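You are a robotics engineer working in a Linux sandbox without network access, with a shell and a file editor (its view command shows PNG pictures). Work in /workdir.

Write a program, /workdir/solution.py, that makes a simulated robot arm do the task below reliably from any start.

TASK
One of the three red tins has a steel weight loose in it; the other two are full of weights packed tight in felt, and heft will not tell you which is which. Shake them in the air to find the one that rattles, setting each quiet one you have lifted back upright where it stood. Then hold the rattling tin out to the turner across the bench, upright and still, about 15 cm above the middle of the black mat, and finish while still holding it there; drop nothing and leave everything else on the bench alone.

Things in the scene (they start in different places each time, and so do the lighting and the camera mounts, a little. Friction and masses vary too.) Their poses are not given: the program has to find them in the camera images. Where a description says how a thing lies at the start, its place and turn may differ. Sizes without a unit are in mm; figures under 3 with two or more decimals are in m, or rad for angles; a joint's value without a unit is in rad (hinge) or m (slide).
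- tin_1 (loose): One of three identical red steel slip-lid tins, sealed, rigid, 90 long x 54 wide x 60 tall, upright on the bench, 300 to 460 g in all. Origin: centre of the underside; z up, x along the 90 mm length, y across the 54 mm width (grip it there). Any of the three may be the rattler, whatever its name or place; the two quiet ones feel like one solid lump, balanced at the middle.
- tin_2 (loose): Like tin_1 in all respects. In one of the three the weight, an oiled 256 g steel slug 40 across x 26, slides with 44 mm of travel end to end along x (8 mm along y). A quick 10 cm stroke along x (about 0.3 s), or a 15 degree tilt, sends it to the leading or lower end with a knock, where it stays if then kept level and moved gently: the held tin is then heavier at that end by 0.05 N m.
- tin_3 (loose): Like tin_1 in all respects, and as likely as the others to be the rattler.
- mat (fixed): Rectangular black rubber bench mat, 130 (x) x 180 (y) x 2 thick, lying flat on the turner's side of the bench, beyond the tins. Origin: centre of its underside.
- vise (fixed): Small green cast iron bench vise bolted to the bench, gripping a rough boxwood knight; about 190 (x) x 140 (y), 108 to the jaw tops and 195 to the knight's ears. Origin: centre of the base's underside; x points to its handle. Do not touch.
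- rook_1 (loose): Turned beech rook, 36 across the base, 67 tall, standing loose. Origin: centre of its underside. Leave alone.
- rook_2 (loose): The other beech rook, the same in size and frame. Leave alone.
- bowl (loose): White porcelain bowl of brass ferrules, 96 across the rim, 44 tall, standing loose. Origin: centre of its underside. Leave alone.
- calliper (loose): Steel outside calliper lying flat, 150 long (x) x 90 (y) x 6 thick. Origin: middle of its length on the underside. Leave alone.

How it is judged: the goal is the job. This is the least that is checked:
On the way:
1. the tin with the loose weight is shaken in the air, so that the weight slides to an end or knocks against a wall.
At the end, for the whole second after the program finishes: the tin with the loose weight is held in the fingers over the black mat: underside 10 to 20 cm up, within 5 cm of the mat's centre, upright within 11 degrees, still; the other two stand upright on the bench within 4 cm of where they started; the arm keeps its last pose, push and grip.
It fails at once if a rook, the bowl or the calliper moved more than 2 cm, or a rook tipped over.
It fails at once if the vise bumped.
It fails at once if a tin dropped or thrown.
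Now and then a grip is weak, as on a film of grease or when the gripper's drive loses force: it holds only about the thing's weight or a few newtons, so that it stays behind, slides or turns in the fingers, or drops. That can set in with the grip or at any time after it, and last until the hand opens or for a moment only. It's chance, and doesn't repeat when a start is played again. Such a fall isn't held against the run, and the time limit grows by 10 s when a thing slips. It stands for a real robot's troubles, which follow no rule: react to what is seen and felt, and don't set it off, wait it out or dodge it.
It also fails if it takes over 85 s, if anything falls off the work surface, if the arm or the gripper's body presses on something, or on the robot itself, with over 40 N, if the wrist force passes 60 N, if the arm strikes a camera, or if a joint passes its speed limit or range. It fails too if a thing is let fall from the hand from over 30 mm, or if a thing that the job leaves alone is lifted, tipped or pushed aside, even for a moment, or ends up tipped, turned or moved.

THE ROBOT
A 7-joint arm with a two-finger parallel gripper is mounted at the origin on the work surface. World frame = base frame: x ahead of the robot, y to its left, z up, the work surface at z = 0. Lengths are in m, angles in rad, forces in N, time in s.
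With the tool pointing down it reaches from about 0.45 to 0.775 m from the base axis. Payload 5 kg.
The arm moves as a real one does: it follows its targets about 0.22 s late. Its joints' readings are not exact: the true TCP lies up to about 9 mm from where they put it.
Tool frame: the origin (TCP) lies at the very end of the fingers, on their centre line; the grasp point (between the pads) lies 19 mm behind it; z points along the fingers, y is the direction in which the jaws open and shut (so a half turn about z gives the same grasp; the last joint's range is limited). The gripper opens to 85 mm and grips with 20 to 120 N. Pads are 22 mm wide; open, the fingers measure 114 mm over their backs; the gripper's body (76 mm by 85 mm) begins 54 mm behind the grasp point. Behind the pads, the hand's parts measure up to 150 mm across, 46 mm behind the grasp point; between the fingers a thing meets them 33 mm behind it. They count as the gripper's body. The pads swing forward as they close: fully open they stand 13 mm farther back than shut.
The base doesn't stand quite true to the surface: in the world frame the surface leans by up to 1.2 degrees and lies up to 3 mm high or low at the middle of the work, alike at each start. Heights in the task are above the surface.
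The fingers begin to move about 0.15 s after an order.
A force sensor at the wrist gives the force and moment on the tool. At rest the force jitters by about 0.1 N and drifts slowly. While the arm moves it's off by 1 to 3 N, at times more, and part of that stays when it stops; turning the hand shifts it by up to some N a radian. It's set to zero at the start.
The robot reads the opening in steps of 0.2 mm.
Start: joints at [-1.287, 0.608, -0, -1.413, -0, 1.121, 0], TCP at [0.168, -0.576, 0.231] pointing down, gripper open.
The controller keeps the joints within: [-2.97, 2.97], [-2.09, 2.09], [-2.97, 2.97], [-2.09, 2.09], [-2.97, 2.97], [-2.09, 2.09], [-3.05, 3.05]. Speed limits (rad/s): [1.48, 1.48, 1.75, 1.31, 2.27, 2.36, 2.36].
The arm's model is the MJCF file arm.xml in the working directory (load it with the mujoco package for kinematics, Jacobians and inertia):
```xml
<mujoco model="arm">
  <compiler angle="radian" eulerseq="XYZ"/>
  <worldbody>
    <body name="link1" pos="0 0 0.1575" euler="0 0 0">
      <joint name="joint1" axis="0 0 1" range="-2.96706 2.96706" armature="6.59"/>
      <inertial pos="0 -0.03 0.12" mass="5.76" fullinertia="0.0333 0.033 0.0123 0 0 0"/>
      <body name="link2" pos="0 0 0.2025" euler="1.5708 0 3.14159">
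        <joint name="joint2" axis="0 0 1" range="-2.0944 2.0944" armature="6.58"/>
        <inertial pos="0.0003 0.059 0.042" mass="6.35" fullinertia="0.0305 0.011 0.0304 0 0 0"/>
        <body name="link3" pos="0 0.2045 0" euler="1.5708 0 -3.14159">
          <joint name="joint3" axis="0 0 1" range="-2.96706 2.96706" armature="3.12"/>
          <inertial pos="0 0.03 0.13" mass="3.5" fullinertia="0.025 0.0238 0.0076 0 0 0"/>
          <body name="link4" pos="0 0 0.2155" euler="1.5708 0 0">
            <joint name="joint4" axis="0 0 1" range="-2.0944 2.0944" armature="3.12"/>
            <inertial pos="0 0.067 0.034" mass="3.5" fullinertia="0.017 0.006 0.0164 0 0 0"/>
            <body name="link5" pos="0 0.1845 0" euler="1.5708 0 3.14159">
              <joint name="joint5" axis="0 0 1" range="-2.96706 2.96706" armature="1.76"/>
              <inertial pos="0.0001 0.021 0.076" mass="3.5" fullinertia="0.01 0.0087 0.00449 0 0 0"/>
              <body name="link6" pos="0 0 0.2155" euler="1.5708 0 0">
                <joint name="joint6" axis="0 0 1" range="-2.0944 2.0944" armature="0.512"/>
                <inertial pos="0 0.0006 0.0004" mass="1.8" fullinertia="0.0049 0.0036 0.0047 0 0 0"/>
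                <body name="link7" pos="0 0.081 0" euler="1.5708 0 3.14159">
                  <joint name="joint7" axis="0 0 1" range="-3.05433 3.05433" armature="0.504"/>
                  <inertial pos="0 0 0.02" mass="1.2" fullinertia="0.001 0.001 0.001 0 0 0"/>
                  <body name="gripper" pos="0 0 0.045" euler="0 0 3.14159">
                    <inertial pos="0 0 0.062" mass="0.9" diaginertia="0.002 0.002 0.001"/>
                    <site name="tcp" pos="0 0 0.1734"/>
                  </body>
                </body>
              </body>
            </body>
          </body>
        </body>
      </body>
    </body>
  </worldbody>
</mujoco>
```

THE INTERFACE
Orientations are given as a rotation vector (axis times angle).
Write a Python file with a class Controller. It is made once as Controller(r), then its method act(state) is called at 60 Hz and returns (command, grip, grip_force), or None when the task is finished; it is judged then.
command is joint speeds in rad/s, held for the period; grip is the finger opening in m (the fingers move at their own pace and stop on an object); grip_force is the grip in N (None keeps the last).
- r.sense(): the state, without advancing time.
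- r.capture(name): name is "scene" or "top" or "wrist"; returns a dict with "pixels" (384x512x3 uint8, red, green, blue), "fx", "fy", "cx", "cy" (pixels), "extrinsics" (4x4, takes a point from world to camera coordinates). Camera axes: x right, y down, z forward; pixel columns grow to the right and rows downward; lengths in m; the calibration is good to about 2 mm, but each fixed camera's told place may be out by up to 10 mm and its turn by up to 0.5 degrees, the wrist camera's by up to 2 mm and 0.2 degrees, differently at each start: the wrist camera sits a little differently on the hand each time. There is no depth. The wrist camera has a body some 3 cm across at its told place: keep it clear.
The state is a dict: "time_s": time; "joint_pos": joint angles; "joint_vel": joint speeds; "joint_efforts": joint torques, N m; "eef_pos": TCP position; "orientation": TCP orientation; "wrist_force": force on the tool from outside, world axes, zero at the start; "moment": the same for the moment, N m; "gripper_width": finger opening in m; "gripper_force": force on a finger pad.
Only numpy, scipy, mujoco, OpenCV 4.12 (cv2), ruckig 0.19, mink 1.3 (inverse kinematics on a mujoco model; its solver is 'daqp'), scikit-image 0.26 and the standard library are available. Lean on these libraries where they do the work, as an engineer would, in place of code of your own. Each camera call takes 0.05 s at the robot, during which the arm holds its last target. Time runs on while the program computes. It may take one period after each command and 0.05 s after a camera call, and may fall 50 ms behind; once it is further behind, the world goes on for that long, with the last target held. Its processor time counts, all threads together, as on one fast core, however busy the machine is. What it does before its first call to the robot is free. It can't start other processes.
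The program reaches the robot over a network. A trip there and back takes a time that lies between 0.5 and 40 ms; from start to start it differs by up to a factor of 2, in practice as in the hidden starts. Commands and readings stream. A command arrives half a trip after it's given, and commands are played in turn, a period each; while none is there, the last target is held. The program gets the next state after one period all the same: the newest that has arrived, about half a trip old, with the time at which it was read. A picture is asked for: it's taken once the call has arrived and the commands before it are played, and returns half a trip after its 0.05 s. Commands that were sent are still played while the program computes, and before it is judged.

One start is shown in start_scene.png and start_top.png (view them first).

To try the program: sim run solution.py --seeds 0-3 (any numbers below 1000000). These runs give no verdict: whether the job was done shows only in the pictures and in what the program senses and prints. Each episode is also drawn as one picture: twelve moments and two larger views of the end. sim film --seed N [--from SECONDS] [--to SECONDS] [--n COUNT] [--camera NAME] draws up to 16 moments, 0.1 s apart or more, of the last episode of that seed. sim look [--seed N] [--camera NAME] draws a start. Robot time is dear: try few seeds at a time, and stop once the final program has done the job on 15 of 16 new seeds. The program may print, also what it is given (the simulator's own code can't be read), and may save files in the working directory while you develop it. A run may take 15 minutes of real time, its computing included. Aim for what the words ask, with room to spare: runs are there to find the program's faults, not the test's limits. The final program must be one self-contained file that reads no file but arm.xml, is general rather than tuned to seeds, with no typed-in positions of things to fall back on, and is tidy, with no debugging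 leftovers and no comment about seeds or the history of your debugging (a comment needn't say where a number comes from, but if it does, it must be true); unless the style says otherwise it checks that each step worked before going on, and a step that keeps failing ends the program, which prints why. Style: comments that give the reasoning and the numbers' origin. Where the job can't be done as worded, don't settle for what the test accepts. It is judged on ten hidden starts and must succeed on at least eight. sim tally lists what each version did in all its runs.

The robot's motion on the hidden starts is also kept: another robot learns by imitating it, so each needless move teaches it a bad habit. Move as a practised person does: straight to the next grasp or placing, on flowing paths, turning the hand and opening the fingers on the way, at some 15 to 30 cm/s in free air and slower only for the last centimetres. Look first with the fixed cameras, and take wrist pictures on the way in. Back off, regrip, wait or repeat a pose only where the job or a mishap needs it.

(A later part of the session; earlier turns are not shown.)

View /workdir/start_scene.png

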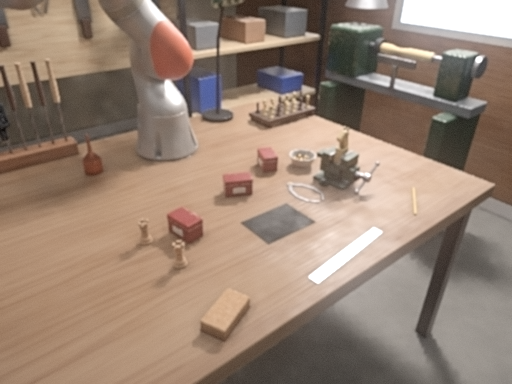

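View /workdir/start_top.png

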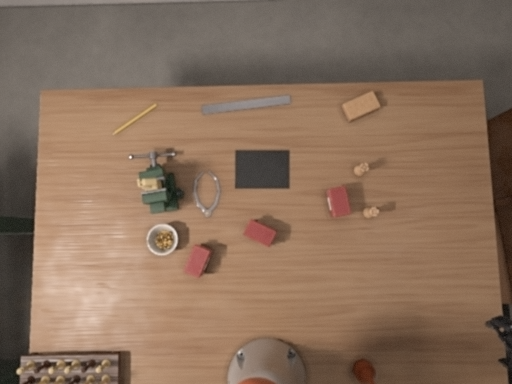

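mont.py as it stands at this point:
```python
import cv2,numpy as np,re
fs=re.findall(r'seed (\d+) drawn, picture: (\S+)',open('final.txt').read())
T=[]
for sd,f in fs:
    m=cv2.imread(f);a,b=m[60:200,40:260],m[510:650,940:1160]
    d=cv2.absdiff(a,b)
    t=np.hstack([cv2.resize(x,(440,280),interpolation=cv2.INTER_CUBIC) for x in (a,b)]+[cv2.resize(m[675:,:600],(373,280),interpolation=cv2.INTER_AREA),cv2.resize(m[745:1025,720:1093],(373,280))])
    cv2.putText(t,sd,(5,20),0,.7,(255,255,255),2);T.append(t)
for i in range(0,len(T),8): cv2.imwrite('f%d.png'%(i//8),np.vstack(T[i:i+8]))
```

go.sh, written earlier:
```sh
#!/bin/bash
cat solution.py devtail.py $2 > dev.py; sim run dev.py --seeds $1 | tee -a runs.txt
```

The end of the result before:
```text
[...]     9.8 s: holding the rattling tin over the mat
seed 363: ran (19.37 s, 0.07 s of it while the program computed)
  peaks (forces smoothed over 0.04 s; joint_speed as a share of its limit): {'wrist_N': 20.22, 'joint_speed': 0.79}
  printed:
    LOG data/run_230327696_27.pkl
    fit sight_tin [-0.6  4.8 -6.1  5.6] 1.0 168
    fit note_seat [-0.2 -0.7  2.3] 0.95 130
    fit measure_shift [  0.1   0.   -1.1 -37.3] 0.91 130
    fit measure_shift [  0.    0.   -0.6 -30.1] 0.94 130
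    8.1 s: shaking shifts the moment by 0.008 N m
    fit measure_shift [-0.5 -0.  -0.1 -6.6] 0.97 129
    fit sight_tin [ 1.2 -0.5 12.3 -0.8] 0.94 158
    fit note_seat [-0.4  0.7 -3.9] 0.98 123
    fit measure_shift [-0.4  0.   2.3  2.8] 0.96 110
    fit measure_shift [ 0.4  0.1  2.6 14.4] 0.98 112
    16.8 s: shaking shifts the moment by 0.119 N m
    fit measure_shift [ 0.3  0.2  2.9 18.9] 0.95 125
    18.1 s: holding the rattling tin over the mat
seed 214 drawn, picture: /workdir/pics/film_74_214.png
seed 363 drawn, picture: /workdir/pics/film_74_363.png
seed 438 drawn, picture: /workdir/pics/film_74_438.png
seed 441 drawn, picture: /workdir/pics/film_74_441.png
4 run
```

```bash
cd /workdir; awk 'length>120' solution.py; sed -n '1,85p;395,700p' solution.py
```

```text
"""Find the tin that rattles by shaking the tins in turn, and hold it out over the mat.

The top camera finds the tins, the mat and the vise; the wrist camera corrects each grasp on the
way in and afterwards shows whether the tin has slipped. A lifted tin is flicked along its length
to one side and then to the other. A loose weight stays at the end it was last sent to, so the
moment at the wrist differs after the two flicks; with a packed tin it does not.

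Poses are (x, y, z, yaw, pitch). Those of tins refer to the underside and those of the hand to the
TCP. The job is written as generators that yield once per control period.
"""
from dataclasses import dataclass

import cv2
import mink
import mujoco
import numpy as np
from scipy.optimize import least_squares
from scipy.signal import fftconvolve
from scipy.spatial.transform import Rotation

cv2.setNumThreads(1)  # Processor time counts over all threads.

# From the task sheet.
DT = 1 / 60
LAG = 0.22
JOINT_RANGE = np.array([2.97, 2.09, 2.97, 2.09, 2.97, 2.09, 3.05])
JOINT_SPEED = np.array([1.48, 1.48, 1.75, 1.31, 2.27, 2.36, 2.36])
TIN = np.array([0.090, 0.054, 0.060])
MAT = np.array([0.180, 0.130])
OFFER_HEIGHT = 0.15

# The tin's silhouette about its centre: a lid on a narrower body, sized by a fit to wrist pictures.
CUBE = np.array([[x, y, z] for x in (-0.5, 0.5) for y in (-0.5, 0.5) for z in (-0.5, 0.5)])
LID = CUBE * (0.090, 0.054, 0.018) + (0, 0, 0.021)
BODY = CUBE * (0.088, 0.051, 0.058) - (0, 0, 0.001)

# Picture regions, read off the cameras' pictures.
BENCH = np.s_[96:288:4, 128:384:4]  # Top camera: mostly bare wood.
FINGERTIP_ROW = 230                 # Wrist camera: the fingers stay below this row.
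FINGER_GAP = (225, 355, 290)        # Wrist camera: left, right and bottom of the open fingers' gap.
GRASP_PIXEL = (300, 260)            # Wrist camera: between the pads.

# Heights of the TCP above the bench.
GRASP_HEIGHT = 0.028  # The pads cover the tin's upper half; the wide knuckles stay above the 67 mm rooks.
HOVER_HEIGHT = 0.14   # Over the vise's jaws (108 mm); the wrist camera sees the whole lid.
LOOK_HEIGHT = 0.10    # No lower before the tin is sighted: 40 mm over the lid, for bench and arm errors.

# Heights of a shaken tin's underside; its leading end dips about 20 mm below them.
OVER_ROOKS = 0.105
OVER_VISE = 0.145

OPENING = 0.070     # 8 mm to spare on each side of a tin, and slim enough for a rook standing beside it.
GRIP = 25.0         # Over five times the heaviest tin's weight. Closing harder presses the tin into the bench.
RESCUE_GRIP = 60.0  # For a tin that has begun to slip.

SPEED = 0.27      # m/s in free air.
TURN_SPEED = 1.7  # rad/s, about 70 % of the last joint's limit.
RAMP = 0.4        # s to speed up or slow down.
CREEP = 0.0065    # m/s at touchdown. Contact measured some 50 N/mm and stopping takes 0.08 s: about 30 N.
TOUCH = 6.0       # N upward. A hanging tin reads -3 to -4.5 N, and motion adds 3 N or more of error.

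# The lag softens a level stroke to under 4 m/s^2, which barely moves the weight (its friction
# came out at 0.24 to 0.38). So the stroke also dips its leading end: 28 degrees is a slope of 0.53.
# The steeper dip is for second tries.
STROKE = 0.06
DIPS = np.radians([28, 36])

# End to end the weight changes the moment by 256 g x 44 mm = 0.11 N m. Quiet tins measured up to 0.02.
RATTLE_SHIFT = 0.07
QUIET_SHIFT = 0.045

TRIES = 5
UP, YAW = np.eye(5)[2:4]


class GiveUp(Exception):
    """A step keeps failing; the message says which."""


class Slip(Exception):
    """The tin is not, or no longer, held as it should be."""


def half_turn(angle):
    """The angle brought within +-90 degrees: tins and grasps repeat every half turn."""
        self.arm.start_from(self.state["joint_pos"])
        self.opening, self.grip_force = OPENING, GRIP
        self.tins, self.tin, self.mat, self.vise = [], None, None, None
        self.survey_error = np.zeros(5)  # Takes the top camera's poses to where the wrist camera finds them.
        self.holding, self.peak_force, self.faltered = False, 0.0, False
        self.seat = None                 # (Rotation, centre) of the tin in the tool frame, as gripped.
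        self.hold_height = GRASP_HEIGHT  # The TCP above the tin's underside, as gripped.
        self.camera_on_hand = None       # The wrist camera's extrinsics for the tool frame.
        self.job = self.run()

    def act(self, state):
        self.state = state
        try:
            next(self.job)
        except StopIteration:
            return None
        except GiveUp as reason:
            self.say(f"giving up: {reason}")
            return None
        return self.arm.step(), self.opening, self.grip_force

    def say(self, text):
        print(f"{self.state['time_s']:.1f} s: {text}")

    def run(self):
        self.survey()
        for dip in DIPS:  # Should all three seem quiet, go back along the row and shake harder.
            for self.tin in self.tins:
                self.tin.rattles = None
                yield from self.handle(dip)
                if self.tin.rattles:
                    self.say("holding the rattling tin over the mat")
                    return
            self.tins.reverse()
        raise GiveUp("none of the tins rattles")

    def survey(self):
        for _ in range(TRIES):
            view = self.robot.capture("top")
            poses, self.vise = survey_tins(view)[:3], survey_vise(view)
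            if len(poses) == 3 and self.vise is not None:
                self.mat = survey_mat(view, poses, self.vise)
            if self.mat is not None:
                hand = azimuth(self.arm.goal)  # One sweep along the row, starting from the hand's side.
                self.tins = [Tin(pose) for pose in sorted(poses, key=lambda p: abs(azimuth(p) - hand))]
                return
        raise GiveUp("the top camera does not show three tins, the mat and the vise")

    def handle(self, dip):
        """Shake the current tin, then offer it or put it back; after a slip, grip it afresh."""
        tin = self.tin
        for _ in range(TRIES):
            yield from self.approach()
            if tin.rattles is False and distance(tin.pose, tin.home) < 0.015:
                return  # It slipped while being put back, but stands where it belongs.
            try:
                yield from self.grasp()
                yield from self.lift()
                if tin.rattles is None:
                    yield from self.shake(dip)
                yield from self.offer() if tin.rattles else self.put_back()
                return
            except Slip as slip:
                self.say(slip)
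                yield from self.rescue()
                yield from self.find_again()
        raise GiveUp("a tin slips every time it is gripped")

    # What is known and felt.

    def best_pose(self, tin):
        return tin.pose + self.survey_error if tin.home is None else tin.pose

    def others(self):
        return [self.best_pose(tin) for tin in self.tins if tin is not self.tin]

    def gripping(self):
        """Whether there is a tin between the pads; empty fingers close on past its width."""
        return self.state["gripper_width"] > TIN[1] - 0.004

    def wait(self, seconds):
        """Let time pass, minding the grip if a tin is held."""
        for _ in range(round(seconds / DT)):
            yield
            if self.holding:
                force = self.state["gripper_force"]
                if force < 0.4 * GRIP or not self.gripping():
                    raise Slip("the grip has gone slack")
                # The pad force of a sound grip seldom dips by more than 4 %; a slip shows as a deeper dip.
                self.peak_force = max(self.peak_force, force)
                self.faltered |= force < 0.95 * self.peak_force

    def measure_shift(self, view):
        """The held tin's Shift in a wrist picture, or None if it cannot be made out."""
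        points = held_points(view, self.others())
        if points is None:
            return None
        rotation, centre = self.seat

        def placement(p):
            return turn_about("y", p[3]) @ rotation, centre + p[:3]

        # Assume a large move only if a small one does not explain the picture. For the small one a
        # slide of 1 mm or a turn of 2 degrees costs a pixel; sideways the pads leave hardly any play.
        view = dict(view, extrinsics=self.camera_on_hand)
        for spring in (np.array([1000, 4000, 1000, 30]), None):
            moved, match = fit_tin(view, points, placement, np.zeros(4), spring)
            if match > 0.8 and abs(moved[1]) < 0.002:
                before, after = placed(CUBE * TIN, self.seat), placed(CUBE * TIN, placement(moved))
                along, _, down = np.abs(after - before)[-1]
                return Shift(along, down, abs(moved[3]), after[:, 2].max() - before[:, 2].max())
        return None

    def backed_by_tin(self, view):
        """Whether another tin shows behind the held one in a wrist picture, red on red."""
        lid = project(dict(view, extrinsics=self.camera_on_hand), placed(LID, self.seat))
        held = cv2.convexHull(np.float32(np.minimum(lid, (np.inf, FINGERTIP_ROW))))
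        behind = [cv2.convexHull(np.float32(project(view, room_of(pose)))) for pose in self.others()]
        return any(cv2.intersectConvexConvex(held, other)[0] > 0 for other in behind)

    def check_seat(self):
        """Raise Slip if the tin has clearly moved; otherwise return how far it may have sunk.

        Unmoved tins measured up to 2.5 mm and 4 degrees. A turn of 11 degrees, the most that counts
        as upright, moves the front end by 8 mm.
        """
        view = self.robot.capture("wrist")
        shift = self.measure_shift(view)
        if shift is None and self.backed_by_tin(view) and not self.faltered:
            return 0.003  # The picture can't tell, and nothing was felt.
        if shift is None or max(shift.along, shift.down) > 0.006 or shift.turn > np.radians(7):
            raise Slip("the tin has shifted in the fingers")
        return shift.down

    # Picking up.

    def nearest_grasp(self, pose):
        """The pose with whichever of its two yaws is nearer the hand's and leaves joint 7 some room."""
        yaw = self.arm.goal[3] + half_turn(pose[3] - self.arm.goal[3])
        twist = yaw - azimuth(pose)
        if abs(twist) > 2.4:
            yaw -= np.pi * np.sign(twist)
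        return np.r_[pose[:3], yaw, 0]

    def travel(self, goal):
        """Send the empty hand to a pose in the air; returns the time that takes."""
        arm = self.arm
        if arm.goal[2] > goal[2] - 0.05:
            return arm.move(goal - arm.goal)
        # From down among the things, go straight up until the fingertips are over them.
        return max(arm.move_height(goal[2]), arm.move_level(goal, delay=0.35))

    def approach(self):
        """Swing in over the tin and sight it with the wrist camera while already coming down."""
        tin = self.tin
        expected = self.nearest_grasp(self.best_pose(tin))
        arrival = self.travel(expected + HOVER_HEIGHT * UP)
        self.arm.move_height(expected[2] + LOOK_HEIGHT, duration=0.8, delay=arrival - 0.35)
        yield from self.wait(arrival + 0.05)
        for _ in range(TRIES):
            seen = sight_tin(self.robot.capture("wrist"), expected, self.others())
            if seen is not None:
                break
            yield from self.wait(0.3)
        else:
            raise GiveUp("the wrist camera does not show an upright tin where one should be")
        if tin.home is None:
            self.survey_error = (seen - tin.pose) * (1, 1, 1, 0, 0)
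            tin.home = seen
        tin.pose = seen

    def grasp(self):
        arm, tin = self.arm, self.tin
        aligned = arm.move_level(tin.pose, ramp=0.25, duration=0.3 + distance(tin.pose, arm.goal) / 0.15)
        down = arm.move_height(tin.pose[2] + GRASP_HEIGHT, duration=0.8, delay=aligned - 0.3)
        yield from self.wait(down + 0.2)  # A hand still sinking as it grips drives the tin into the bench.
        self.opening, self.grip_force = 0.0, GRIP
        for _ in range(round(1.0 / DT)):
            yield
            if self.state["gripper_force"] > 0.7 * GRIP:
                break
        else:
            raise Slip("the grip does not take")
        if abs(self.state["gripper_width"] - TIN[1]) > 0.004:
            raise Slip("the fingers have not closed on the tin's sides")
        self.note_seat()
        self.holding, self.peak_force, self.faltered = True, 0.0, False

    def note_seat(self):
        """Record how the tin sits in the hand while it still stands on the bench."""
        view = self.robot.capture("wrist")
        points = held_points(view, self.others())
        if points is None:
            raise Slip("no tin is seen between the fingers")
        hand = np.eye(4)
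        hand[:3, :3] = Rotation.from_rotvec(self.state["orientation"]).as_matrix()
        hand[:3, 3] = self.state["eef_pos"]
        yaw = azimuth(hand[:3, 0])
        place, _ = fit_tin(view, points, lambda p: standing(np.r_[p, yaw]), self.tin.pose[:3])
        rotation, centre = standing(np.r_[place, yaw])
        self.seat = hand[:3, :3].T @ rotation, hand[:3, :3].T @ (centre - hand[:3, 3])
        self.camera_on_hand = view["extrinsics"] @ hand
        self.tin.pose[2] = place[2]  # This close-up gives the bench's height best.
        self.hold_height = hand[2, 3] - place[2]

    def lift(self):
        """Lift the tin clear and, if it is yet to be shaken, bring it into position for that."""
        arm, tin = self.arm, self.tin
        gap = distance(tin.pose, self.vise)
        done = arm.move((OVER_VISE if gap < 0.24 else OVER_ROOKS) * UP)
        if tin.rattles is None:
            # Shake it over its own place, but 20 cm or more from the vise and where the wrist has
            # room to swing. Turn it to within 15 degrees of crosswise: the base joint swings the
            # hand about twice as fast as the elbow can push it out.
            spot = tin.pose[:2] + (tin.pose[:2] - self.vise) / gap * max(0.2 - gap, 0)
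            spot *= np.clip(np.hypot(*spot), 0.45, 0.68) / np.hypot(*spot)
            skew = half_turn(azimuth(spot) + np.pi / 2 - arm.goal[3])
            turned = arm.move((skew - np.clip(skew, -0.25, 0.25)) * YAW, delay=0.25)
            done = max(done, turned, arm.move_level(np.r_[spot, arm.goal[2:]], delay=0.45))
        yield from self.wait(done)
        self.check_seat()

    # Shaking.

    def shake(self, dip):
        for dip in (dip, DIPS[-1], DIPS[-1]):
            change = (yield from self.flick(-1, dip)) - (yield from self.flick(1, dip))
            self.check_seat()  # A tin sliding in the fingers would change the moment as well.
            self.say(f"shaking shifts the moment by {change:.3f} N m")
            if change > RATTLE_SHIFT or abs(change) < QUIET_SHIFT:
                self.tin.rattles = bool(change > RATTLE_SHIFT)
                return
        raise GiveUp("shaking gives no clear answer")

    def flick(self, side, dip):
        """Stroke out with the leading end dipping, come back level, and feel the moment.

        Both flicks end in the same pose, so the sensor's offsets drop out of their difference.
        """
        yaw = self.arm.goal[3]
        stroke = side * np.r_[STROKE * np.cos(yaw), STROKE * np.sin(yaw), 0, 0, dip]
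        duration = 0.95 * dip  # About as quick as the joints' speed limits allow.
        self.arm.move(stroke, duration, ramp=0.1)
        back = self.arm.move(-stroke, duration, delay=duration + 0.08, ramp=0.15)
        yield from self.wait(back + 0.35)  # Until the lagging hand is at rest.
        moments = []
        for _ in range(8):
            yield from self.wait(DT)
            moments.append(np.dot(self.state["moment"], (np.sin(yaw), -np.cos(yaw), 0)))
        if np.std(moments) > 0.03:  # At rest the reading jitters by about 0.005 N m.
            raise Slip("the tin does not sit still in the fingers")
        return np.mean(moments)

    # Offering and putting back.

    def offer(self):
        arm = self.arm
        place = np.r_[self.mat, OFFER_HEIGHT + self.hold_height, arm.goal[3], 0] + self.survey_error
        yield from self.wait(arm.move(place - arm.goal) + 2 * LAG)
        self.check_seat()
        yield from self.wait(0.1)
        if distance(np.array(self.state["eef_pos"]), place) > 0.01:
            raise GiveUp("the hand does not reach the middle of the mat")

    def put_back(self):
        tin = self.tin
        tin.pose = self.nearest_grasp(tin.home)
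        yield from self.wait(self.bring_over(0.03) - 0.2)
        # Down here no other tin can show behind it, and a slip of a moment ago is seen too.
        sunk = self.check_seat()
        touched = yield from self.lower(0.003 + 1.5 * sunk)
        early = self.clearance()
        yield from self.release()
        if not touched or early > 0.012:
            raise Slip("the tin did not meet the bench where it should")

    def clearance(self):
        """Height of the tin over its pose on the bench, were it still sitting as gripped."""
        return self.state["eef_pos"][2] - self.hold_height - self.tin.pose[2]

    def bring_over(self, height):
        """Head for the tin's pose, coming down to this height over it; returns the time that takes."""
        arm, pose = self.arm, self.tin.pose
        # A turn may finish on the way down, but a sideways move has to end above the other things.
        overlap = 0.3 if distance(pose, arm.goal) > 0.008 else 0.7
        level = arm.move_level(pose)
        drop = max(arm.goal[2] - (pose[2] + self.hold_height + height), 0)
        return max(level, arm.move(-drop * UP, duration=0.4 + drop / 0.22, delay=max(level - overlap, 0)))

    def lower(self, margin):
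        """Set the tin down, creeping over the last margin; returns whether it touched."""
        arm = self.arm
        height = arm.goal[2] - self.tin.pose[2] - self.hold_height
        margin = min(margin, height)
        near = arm.move((margin - height) * UP, duration=0.55)
        rest = margin + 0.006  # On past the expected touch, in case the bench is a little lower.
        end = arm.move(-rest * UP, duration=rest / CREEP + 0.1, delay=near, ramp=0.1)
        touched = False
        for _ in range(round((end + LAG) / DT)):
            yield from self.wait(DT)
            touched = self.state["wrist_force"][2] > TOUCH
            if touched or not self.gripping():
                break
        self.brake()
        return touched
```

```bash
cd /workdir; python - <<'E'
s=open('solution.py').read()
def rep(a,b):
    global s
    assert a in s,a
    s=s.replace(a,b)
rep("# Down here no other tin can show behind it, and","# Down here other tins seldom show behind it, and")
rep("up to 2.5 mm and 4 degrees","up to 3 mm and 4 degrees")
rep("""        tin.pose = self.nearest_grasp(tin.home)
""","""        # The touchdown height is exact only for the grip that first lifted it from there.
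        margin = 0.003 if tin.pose is tin.home else 0.006
        tin.pose = self.nearest_grasp(tin.home)
""")
rep("self.lower(0.003 + 1.5 * sunk)","self.lower(margin + 1.5 * sunk)")
rep("            for self.tin in self.tins:\n                self.tin.rattles = None\n                yield from self.handle(dip)\n                if self.tin.rattles:","            for tin in self.tins:\n                self.tin, tin.rattles = tin, None\n                yield from self.handle(dip)\n                if tin.rattles:")
open('solution.py','w').write(s)
E
sim run solution.py --seeds 500-507 > final.txt; sim run solution.py --seeds 508-515 >> final.txt; grep -v "printed\|drawn" final.txt | sed 's/(forces.*limit)//'; python mont.py
```

View /workdir/f0.png

View /workdir/f1.png

```text
seed 500: ran (35.13 s)
  peaks : {'wrist_N': 20.68, 'joint_speed': 0.79}
    7.6 s: shaking shifts the moment by 0.009 N m
    14.0 s: the grip has gone slack
    21.9 s: shaking shifts the moment by 0.011 N m
    32.2 s: shaking shifts the moment by 0.121 N m
    33.8 s: holding the rattling tin over the mat
seed 501: ran (30.96 s)
  peaks : {'wrist_N': 26.26, 'joint_speed': 0.84}
    8.4 s: shaking shifts the moment by 0.009 N m
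    18.1 s: shaking shifts the moment by 0.007 N m
    28.2 s: shaking shifts the moment by 0.124 N m
    29.7 s: holding the rattling tin over the mat
seed 502: ran (20.82 s)
  peaks : {'wrist_N': 18.16, 'joint_speed': 0.79}
    8.4 s: shaking shifts the moment by 0.005 N m
    18.0 s: shaking shifts the moment by 0.118 N m
    19.5 s: holding the rattling tin over the mat
seed 503: ran (10.88 s)
  peaks : {'wrist_N': 15.25, 'joint_speed': 0.81}
    7.4 s: shaking shifts the moment by 0.120 N m
    9.6 s: holding the rattling tin over the mat
seed 504: ran (30.94 s)
  peaks : {'wrist_N': 23.89, 'joint_speed': 0.82}
    7.7 s: shaking shifts the moment by 0.004 N m
    17.4 s: shaking shifts the moment by 0.006 N m
    27.7 s: shaking shifts the moment by 0.118 N m
    29.6 s: holding the rattling tin over the mat
seed 505: ran (20.72 s)
  peaks : {'wrist_N': 21.17, 'joint_speed': 0.81}
    8.4 s: shaking shifts the moment by 0.007 N m
    17.7 s: shaking shifts the moment by 0.118 N m
    19.4 s: holding the rattling tin over the mat
seed 506: ran (34.38 s)
  peaks : {'wrist_N': 30.2, 'joint_speed': 0.82}
    7.8 s: shaking shifts the moment by 0.004 N m
    13.2 s: the grip has gone slack
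    21.2 s: shaking shifts the moment by 0.005 N m
    31.2 s: shaking shifts the moment by 0.121 N m
    33.1 s: holding the rattling tin over the mat
seed 507: ran (11.25 s)
  peaks : {'wrist_N': 19.62, 'joint_speed': 0.82}
    8.2 s: shaking shifts the moment by 0.123 N m
    9.9 s: holding the rattling tin over the mat
8 run
seed 508: ran (29.79 s)
  peaks : {'wrist_N': 21.73, 'joint_speed': 0.8}
    7.8 s: shaking shifts the moment by 0.010 N m
    17.5 s: shaking shifts the moment by 0.011 N m
    27.1 s: shaking shifts the moment by 0.127 N m
    28.5 s: holding the rattling tin over the mat
seed 509: ran (20.81 s)
  peaks : {'wrist_N': 29.84, 'joint_speed': 0.82}
    8.0 s: shaking shifts the moment by 0.006 N m
    17.8 s: shaking shifts the moment by 0.117 N m
    19.5 s: holding the rattling tin over the mat
seed 510: ran (26.37 s)
  peaks : {'wrist_N': 24.62, 'joint_speed': 0.82}
    7.8 s: shaking shifts the moment by 0.004 N m
    13.2 s: the grip has gone slack
    23.3 s: shaking shifts the moment by 0.117 N m
    25.1 s: holding the rattling tin over the mat
seed 511: ran (19.82 s)
  peaks : {'wrist_N': 16.09, 'joint_speed': 0.79}
    7.9 s: shaking shifts the moment by 0.007 N m
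    17.1 s: shaking shifts the moment by 0.118 N m
    18.5 s: holding the rattling tin over the mat
seed 512: ran (19.81 s)
  peaks : {'wrist_N': 15.31, 'joint_speed': 0.8}
    7.7 s: shaking shifts the moment by 0.006 N m
    16.6 s: shaking shifts the moment by 0.122 N m
    18.5 s: holding the rattling tin over the mat
seed 513: ran (10.78 s)
  peaks : {'wrist_N': 16.18, 'joint_speed': 0.76}
    7.5 s: shaking shifts the moment by 0.132 N m
    9.5 s: holding the rattling tin over the mat
seed 514: ran (20.92 s)
  peaks : {'wrist_N': 14.86, 'joint_speed': 0.78}
    8.2 s: shaking shifts the moment by 0.008 N m
    17.9 s: shaking shifts the moment by 0.121 N m
    19.6 s: holding the rattling tin over the mat
seed 515: ran (21.54 s)
  peaks : {'wrist_N': 31.39, 'joint_speed': 0.82}
    8.3 s: shaking shifts the moment by 0.003 N m
    18.5 s: shaking shifts the moment by 0.112 N m
    20.2 s: holding the rattling tin over the mat
8 run
```

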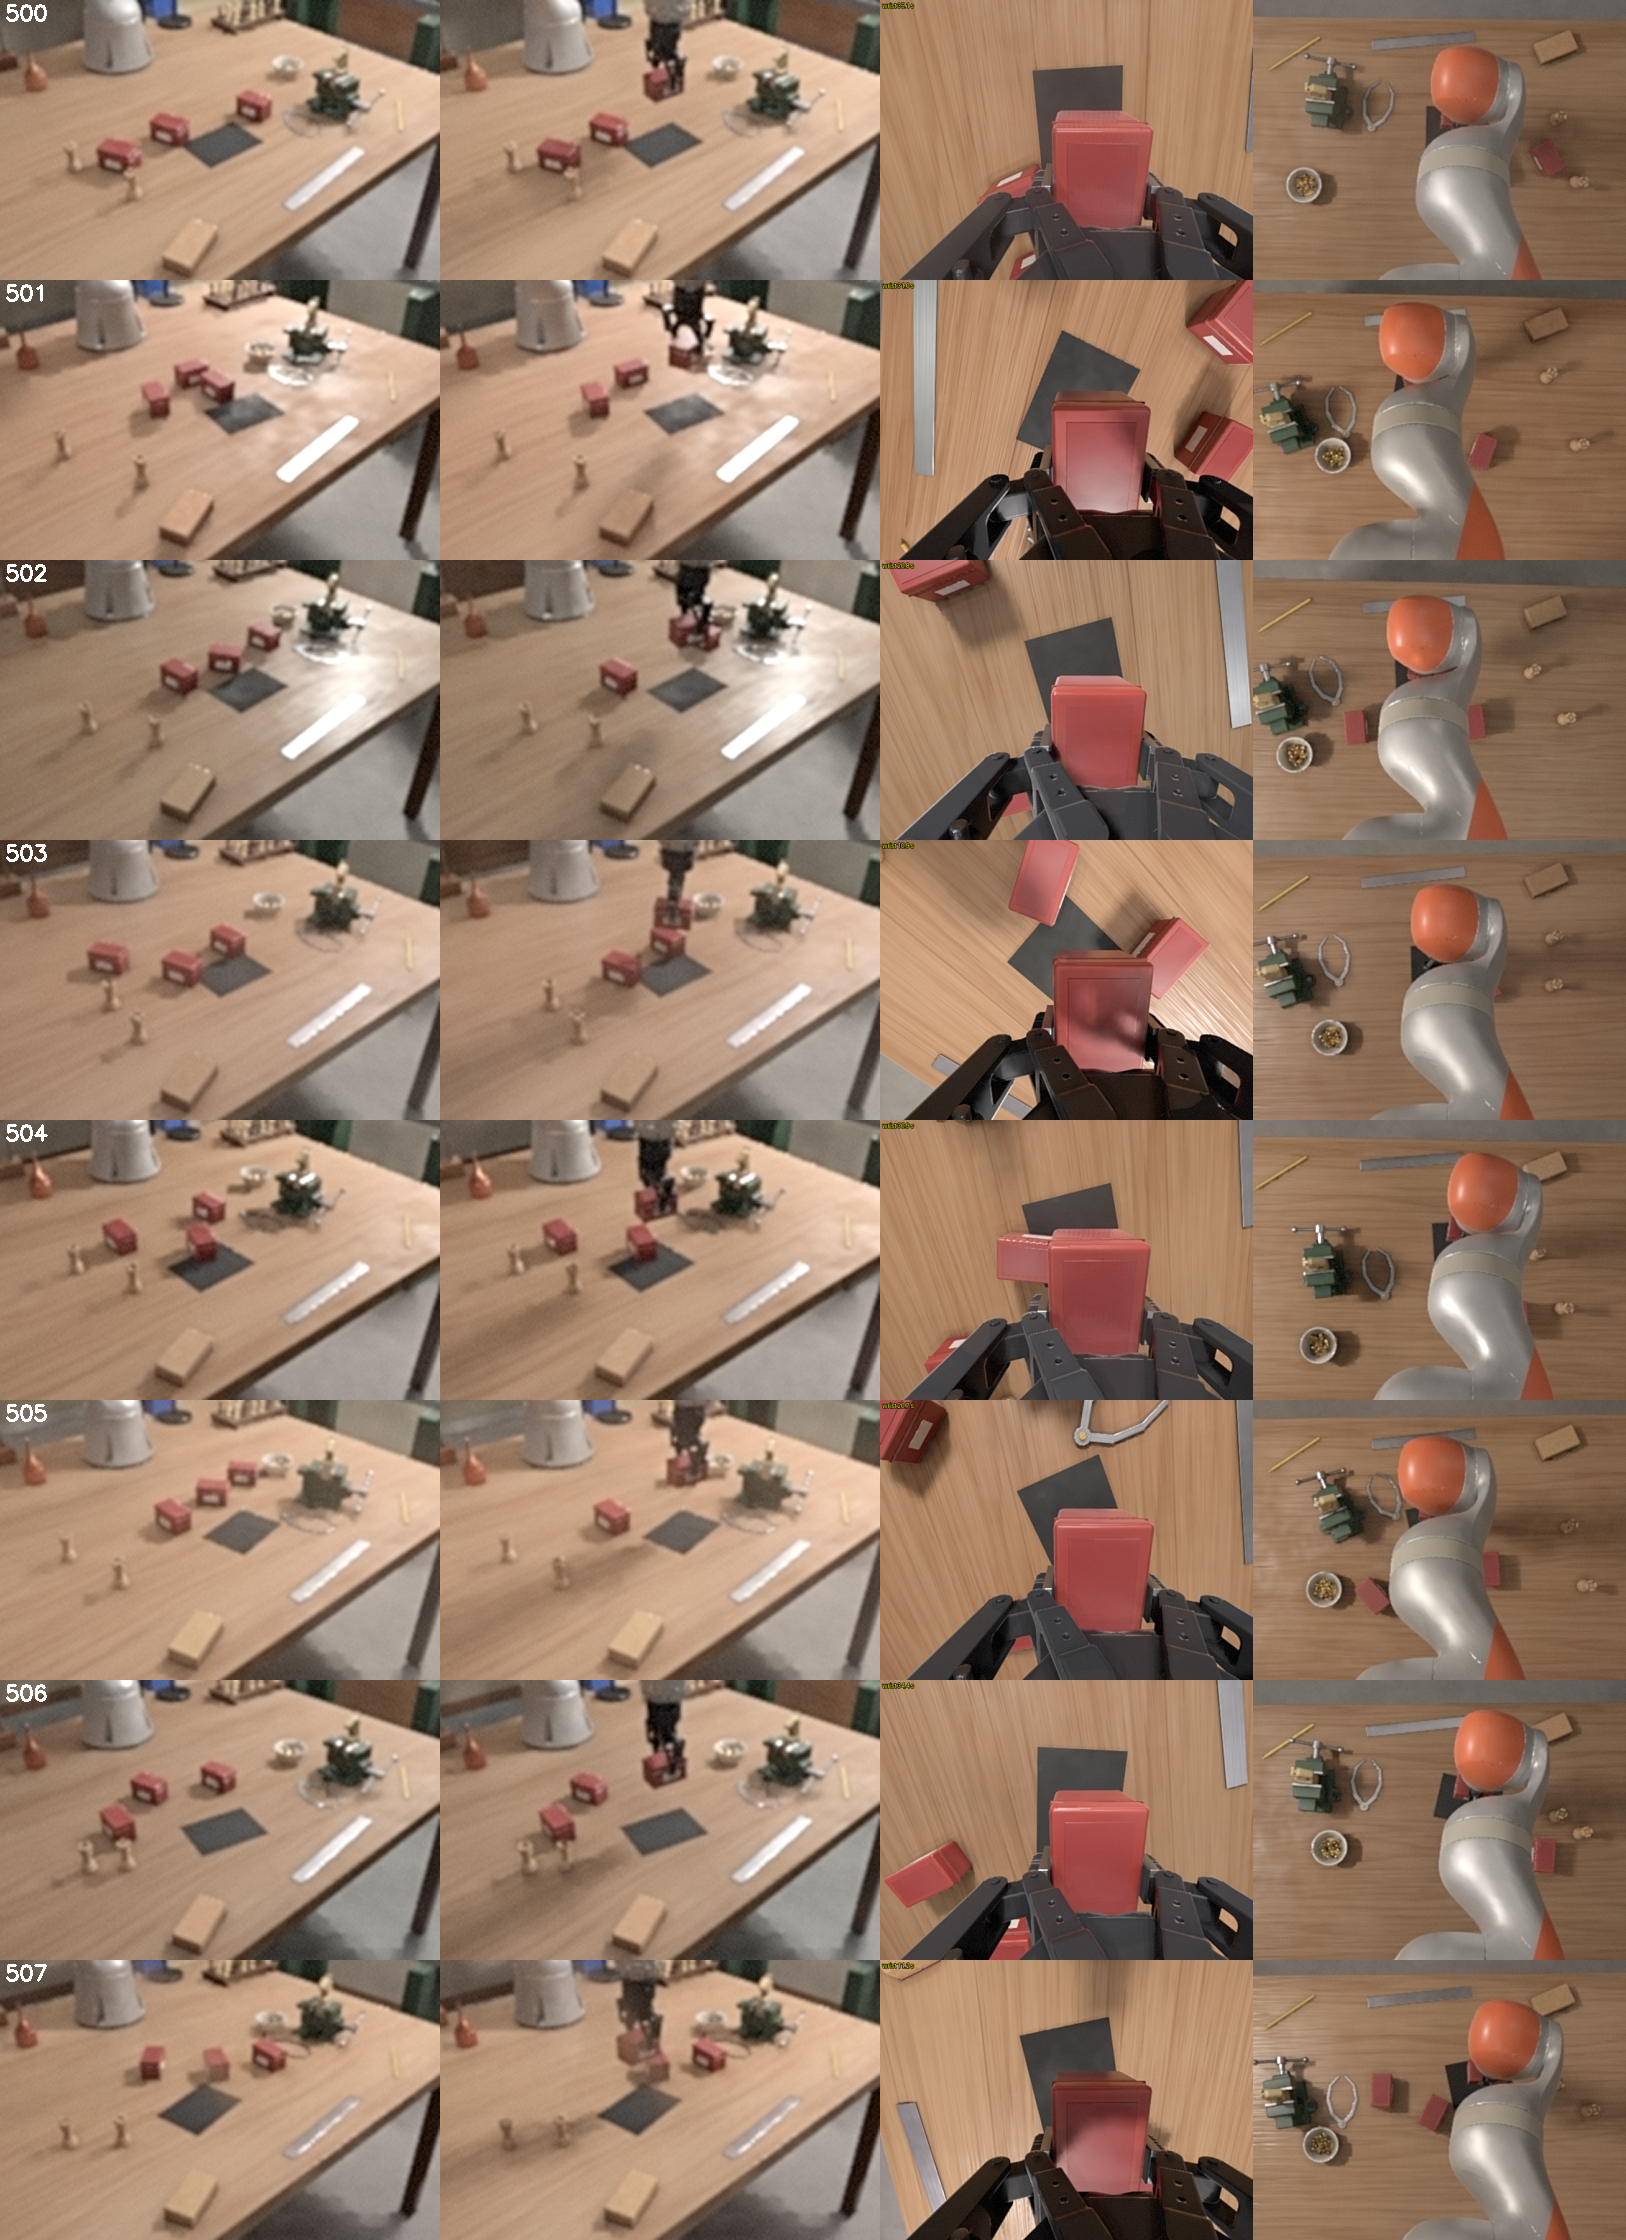

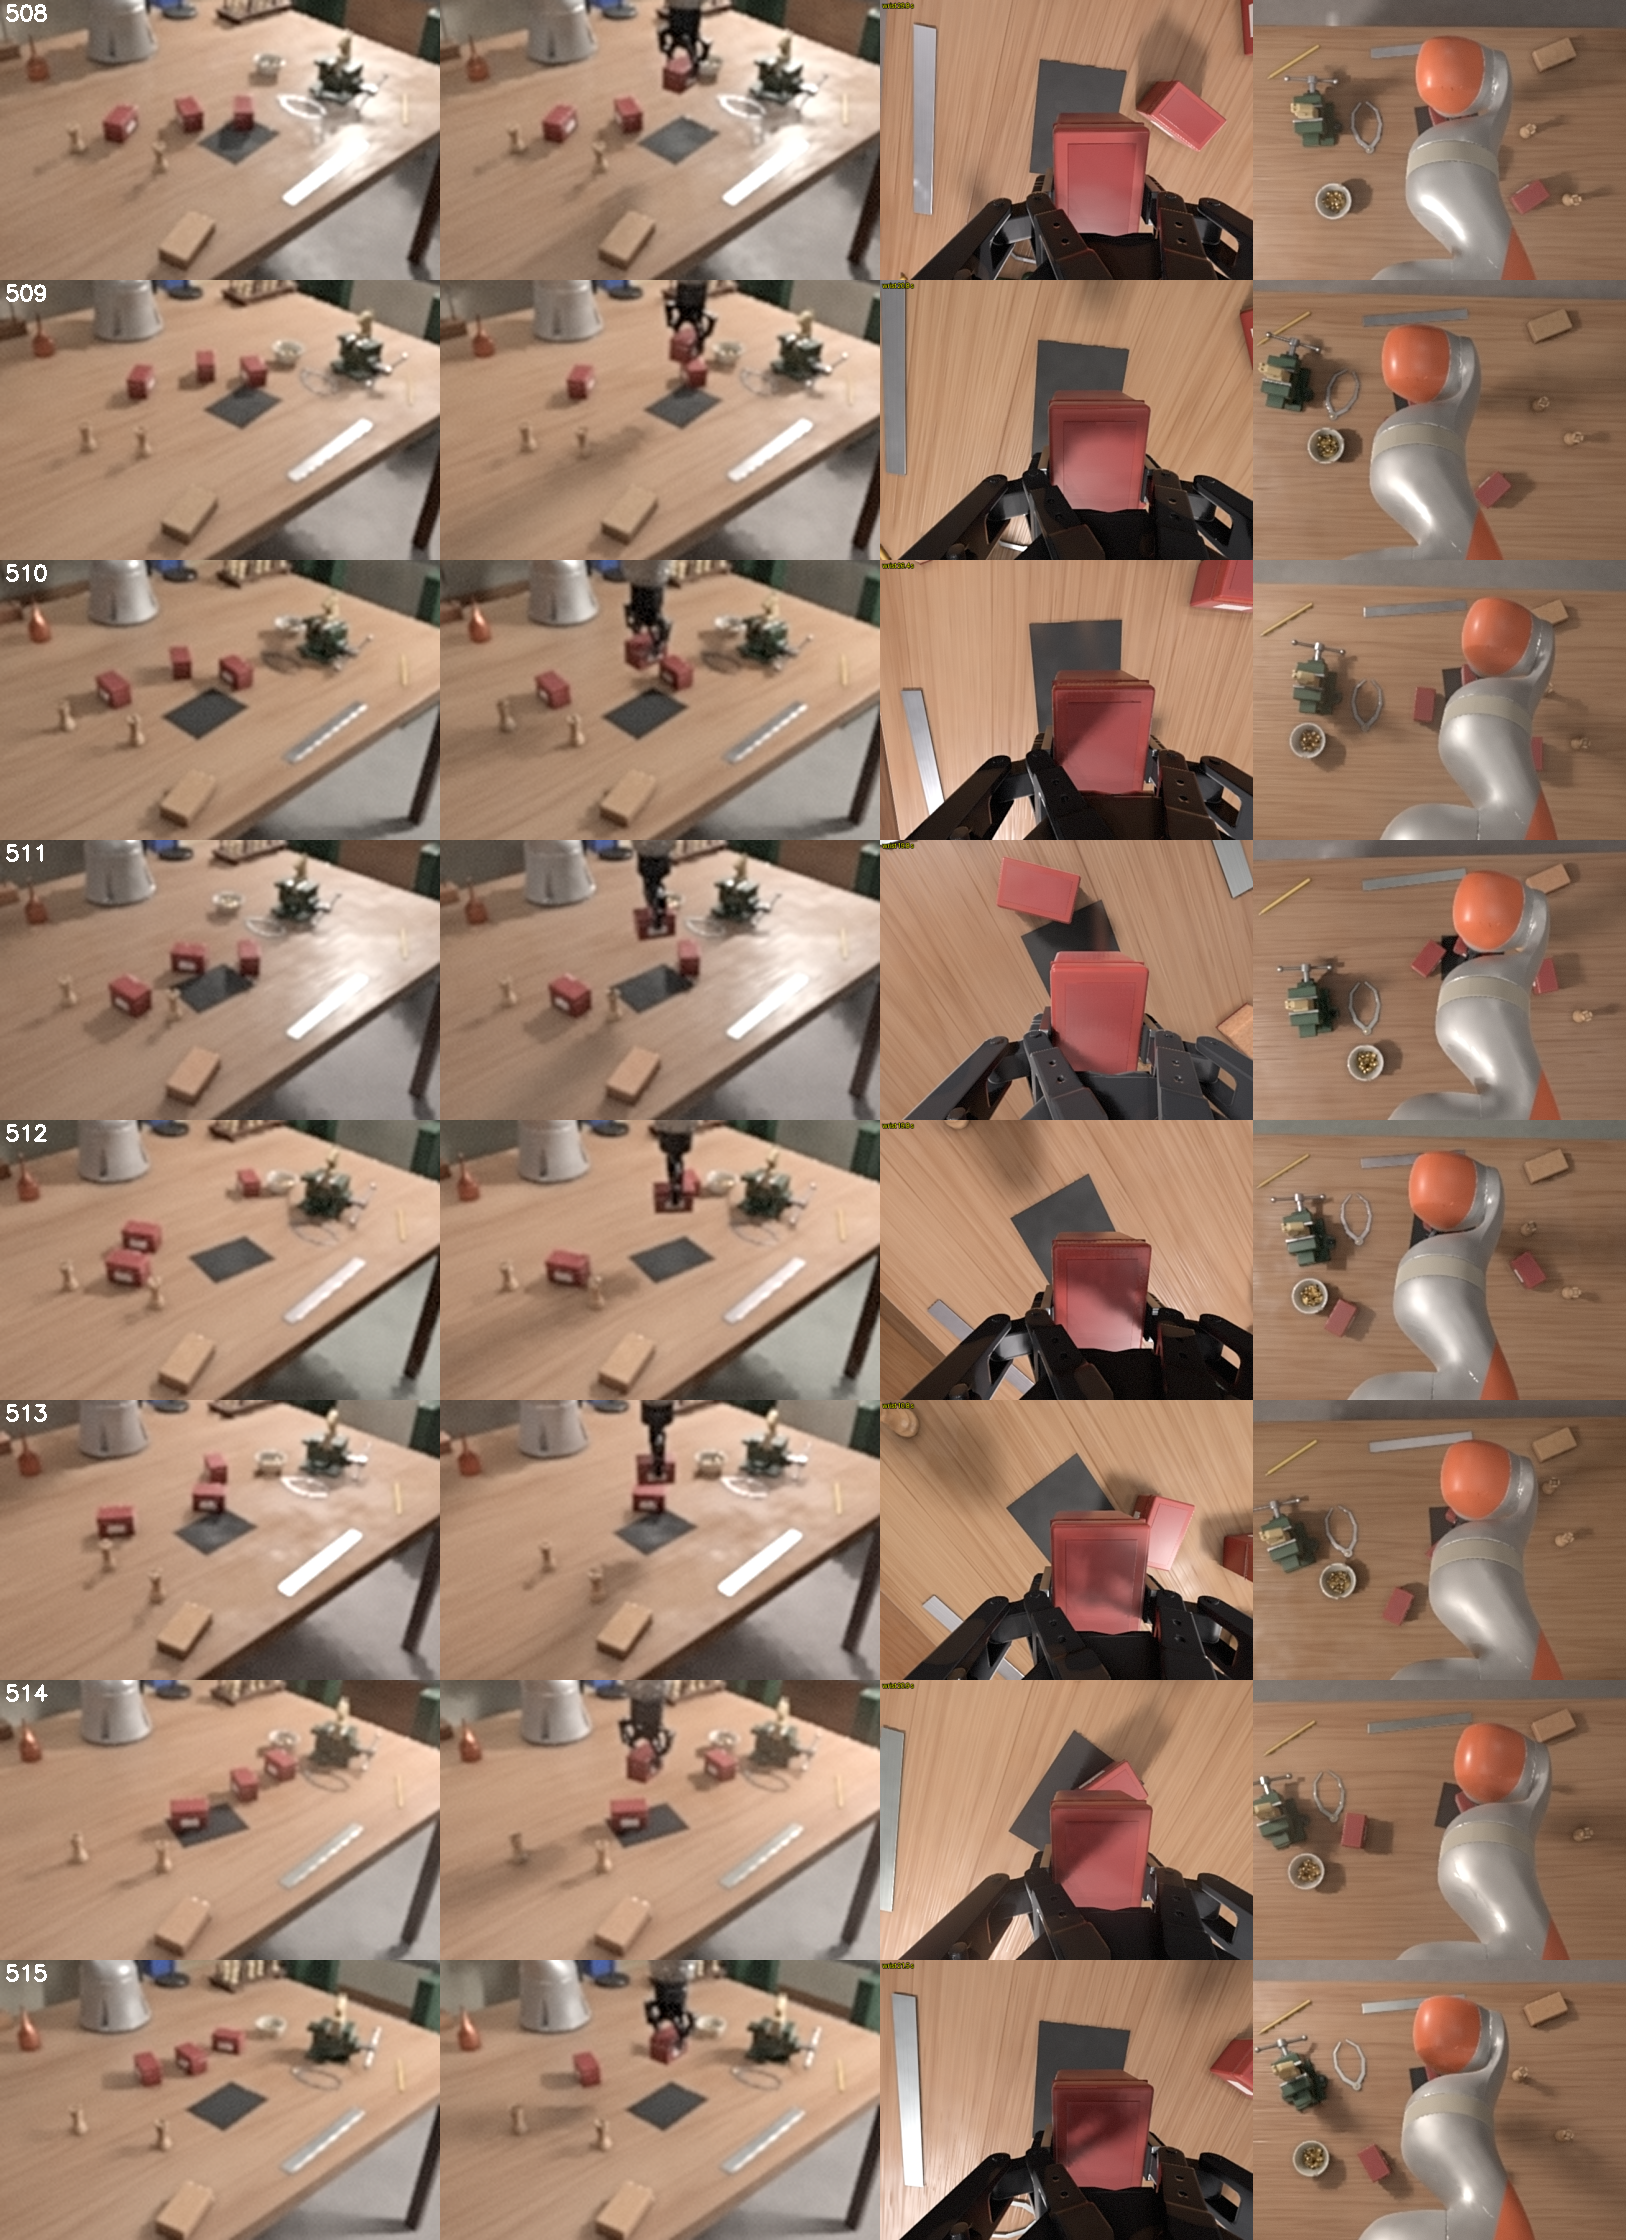

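```bash
cd /workdir; A=$(sim film --seed 500 --from 13.4 --to 14.9 --n 6 --camera wrist | awk '{print $2}'); B=$(sim film --seed 506 --from 12.6 --to 14.1 --n 6 --camera wrist| awk '{print $2}'); C=$(sim film --seed 510 --from 12.6 --to 14.1 --n 6 --camera wrist| awk '{print $2}'); python -c "
import cv2,numpy as np,sys
cv2.imwrite('pics/slips.png',np.vstack([cv2.imread(f) for f in sys.argv[1:]]))" $A $B $C; sim tally | tail -12; mkdir -p dev; mv $(ls *.py | grep -v '^solution.py$') *.txt go.sh data m*.png f?.png dev/; rm -rf __pycache__; ls
```

View /workdir/pics/slips.png

```text
version 4, dev.py: 4 runs, on seeds 0-3; peak wrist force 62 N, highest fall 1 mm, largest shift of a thing to be left alone 2 mm
version 5, dev.py: 2 runs, on seeds 0-1; peak wrist force 60 N, highest fall 2 mm, largest shift of a thing to be left alone 1 mm
version 6, dev.py: 4 runs, on seeds 2-5; peak wrist force 31 N, highest fall 2 mm, largest shift of a thing to be left alone 1 mm
version 7, dev.py: 12 runs, on seeds 5-16; peak wrist force 42 N, highest fall 2 mm, largest shift of a thing to be left alone 11 mm
version 8, dev.py: 4 runs, on seeds 13,15,116,133; peak wrist force 28 N, highest fall 2 mm, largest shift of a thing to be left alone 3 mm
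version 9, dev.py: 6 runs, on seeds 20-25; peak wrist force 26 N, highest fall 71 mm, largest shift of a thing to be left alone 2 mm
version 10, dev.py: 1 runs, on seeds 15; peak wrist force 20 N, highest fall 6 mm, largest shift of a thing to be left alone 0 mm
version 11, dev.py: 3 runs, on seeds 3,14,16; peak wrist force 18 N, highest fall 117 mm, largest shift of a thing to be left alone 10 mm
version 12, dev.py: 4 runs, on seeds 101,106,125,133; peak wrist force 31 N, highest fall 2 mm, largest shift of a thing to be left alone 2 mm
version 13, solution.py: 16 runs, on seeds 200-215; peak wrist force 28 N, highest fall 2 mm, largest shift of a thing to be left alone 2 mm
version 14, dev.py: 4 runs, on seeds 214,363,438,441; peak wrist force 20 N, highest fall 1 mm, largest shift of a thing to be left alone 1 mm
version 15, solution.py as it stands: 16 runs, on seeds 500-515; peak wrist force 31 N, highest fall 2 mm, largest shift of a thing to be left alone 3 mm
arm.xml
dev
pics
solution.py
start_scene.png
start_top.png
```

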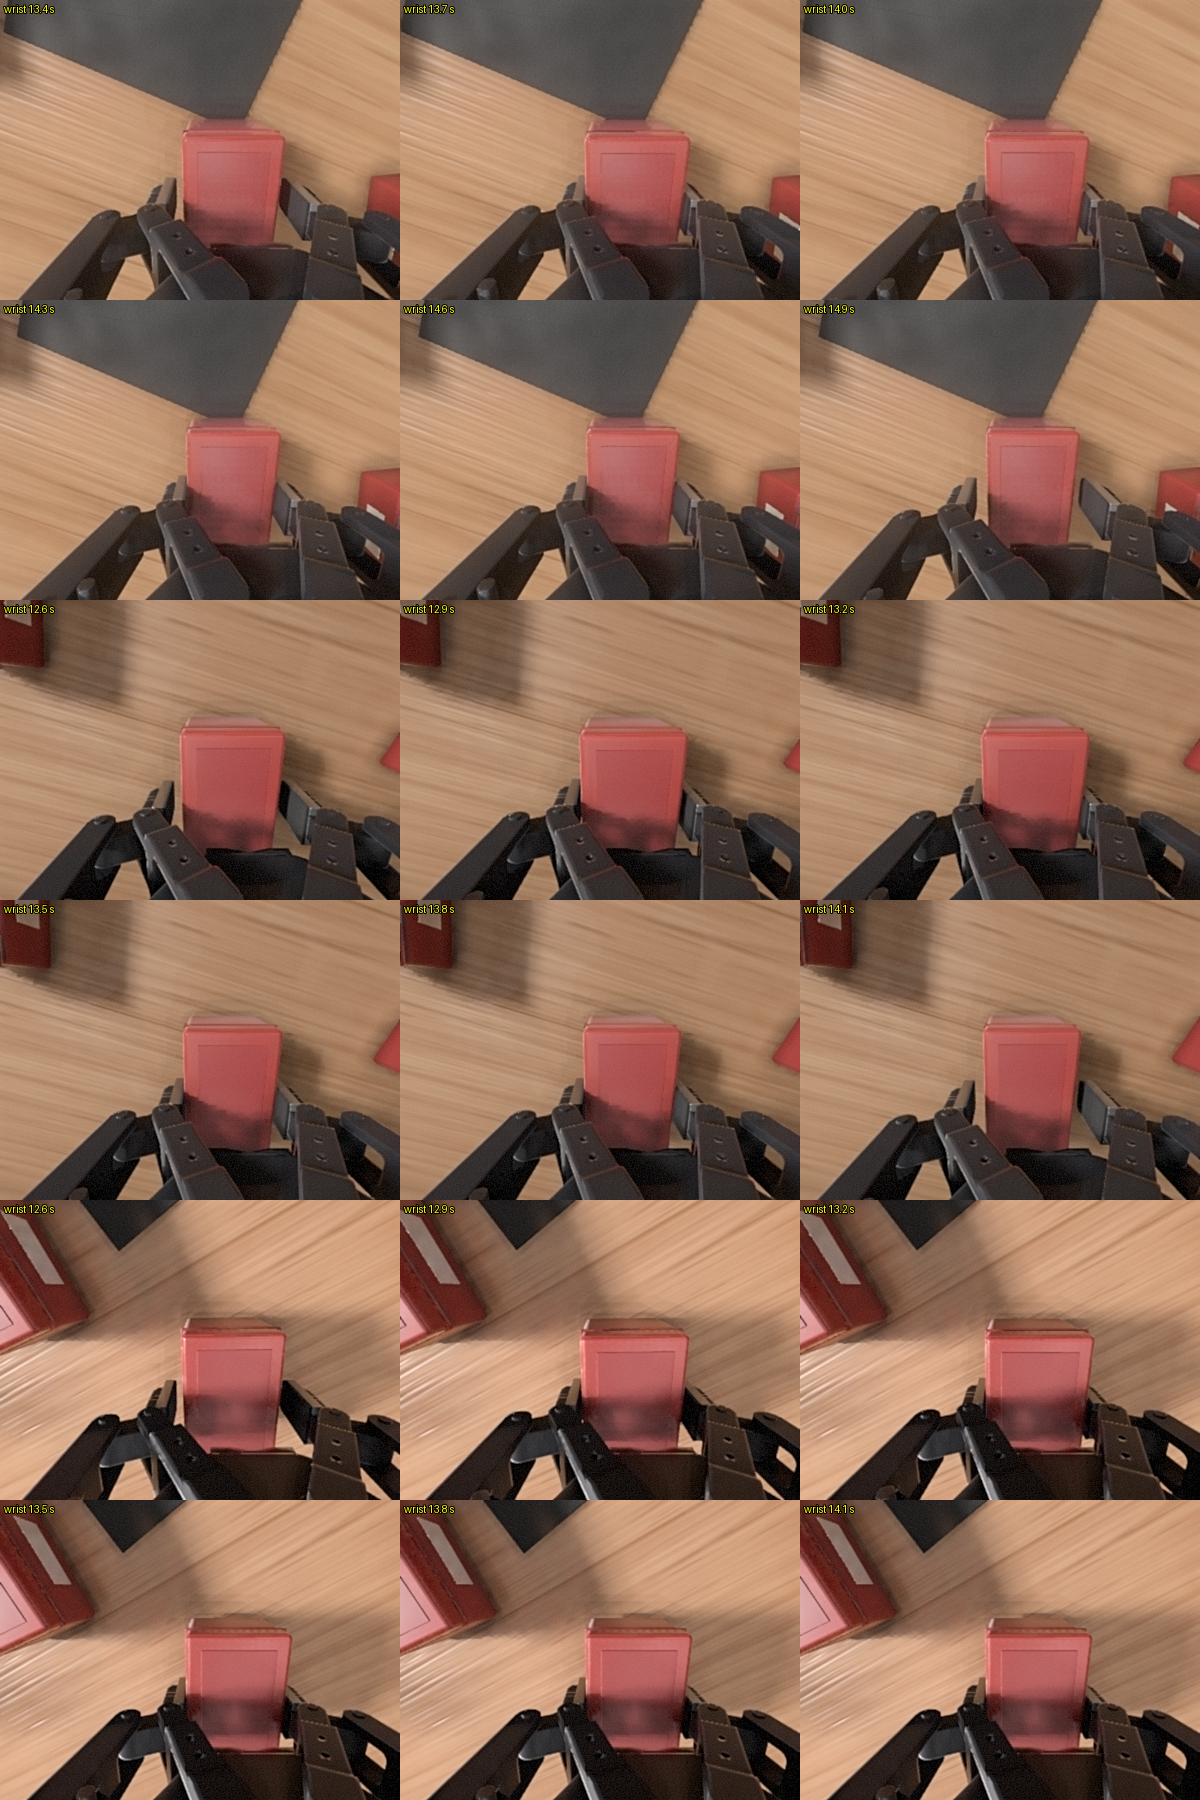

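```bash
cd /workdir && python -c "import ast;ast.parse(open('solution.py').read());print('parses')" && wc -l solution.py && grep -n "open(\|imwrite\|seed\|np.save" solution.py; sim tally
```

```text
parses
753 solution.py
versions 1-3: 14 runs
version 4, dev.py: 4 runs, on seeds 0-3; peak wrist force 62 N, highest fall 1 mm, largest shift of a thing to be left alone 2 mm
version 5, dev.py: 2 runs, on seeds 0-1; peak wrist force 60 N, highest fall 2 mm, largest shift of a thing to be left alone 1 mm
version 6, dev.py: 4 runs, on seeds 2-5; peak wrist force 31 N, highest fall 2 mm, largest shift of a thing to be left alone 1 mm
version 7, dev.py: 12 runs, on seeds 5-16; peak wrist force 42 N, highest fall 2 mm, largest shift of a thing to be left alone 11 mm
version 8, dev.py: 4 runs, on seeds 13,15,116,133; peak wrist force 28 N, highest fall 2 mm, largest shift of a thing to be left alone 3 mm
version 9, dev.py: 6 runs, on seeds 20-25; peak wrist force 26 N, highest fall 71 mm, largest shift of a thing to be left alone 2 mm
version 10, dev.py: 1 runs, on seeds 15; peak wrist force 20 N, highest fall 6 mm, largest shift of a thing to be left alone 0 mm
version 11, dev.py: 3 runs, on seeds 3,14,16; peak wrist force 18 N, highest fall 117 mm, largest shift of a thing to be left alone 10 mm
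version 12, dev.py: 4 runs, on seeds 101,106,125,133; peak wrist force 31 N, highest fall 2 mm, largest shift of a thing to be left alone 2 mm
version 13, solution.py: 16 runs, on seeds 200-215; peak wrist force 28 N, highest fall 2 mm, largest shift of a thing to be left alone 2 mm
version 14, dev.py: 4 runs, on seeds 214,363,438,441; peak wrist force 20 N, highest fall 1 mm, largest shift of a thing to be left alone 1 mm
version 15, solution.py as it stands: 16 runs, on seeds 500-515; peak wrist force 31 N, highest fall 2 mm, largest shift of a thing to be left alone 3 mm
```

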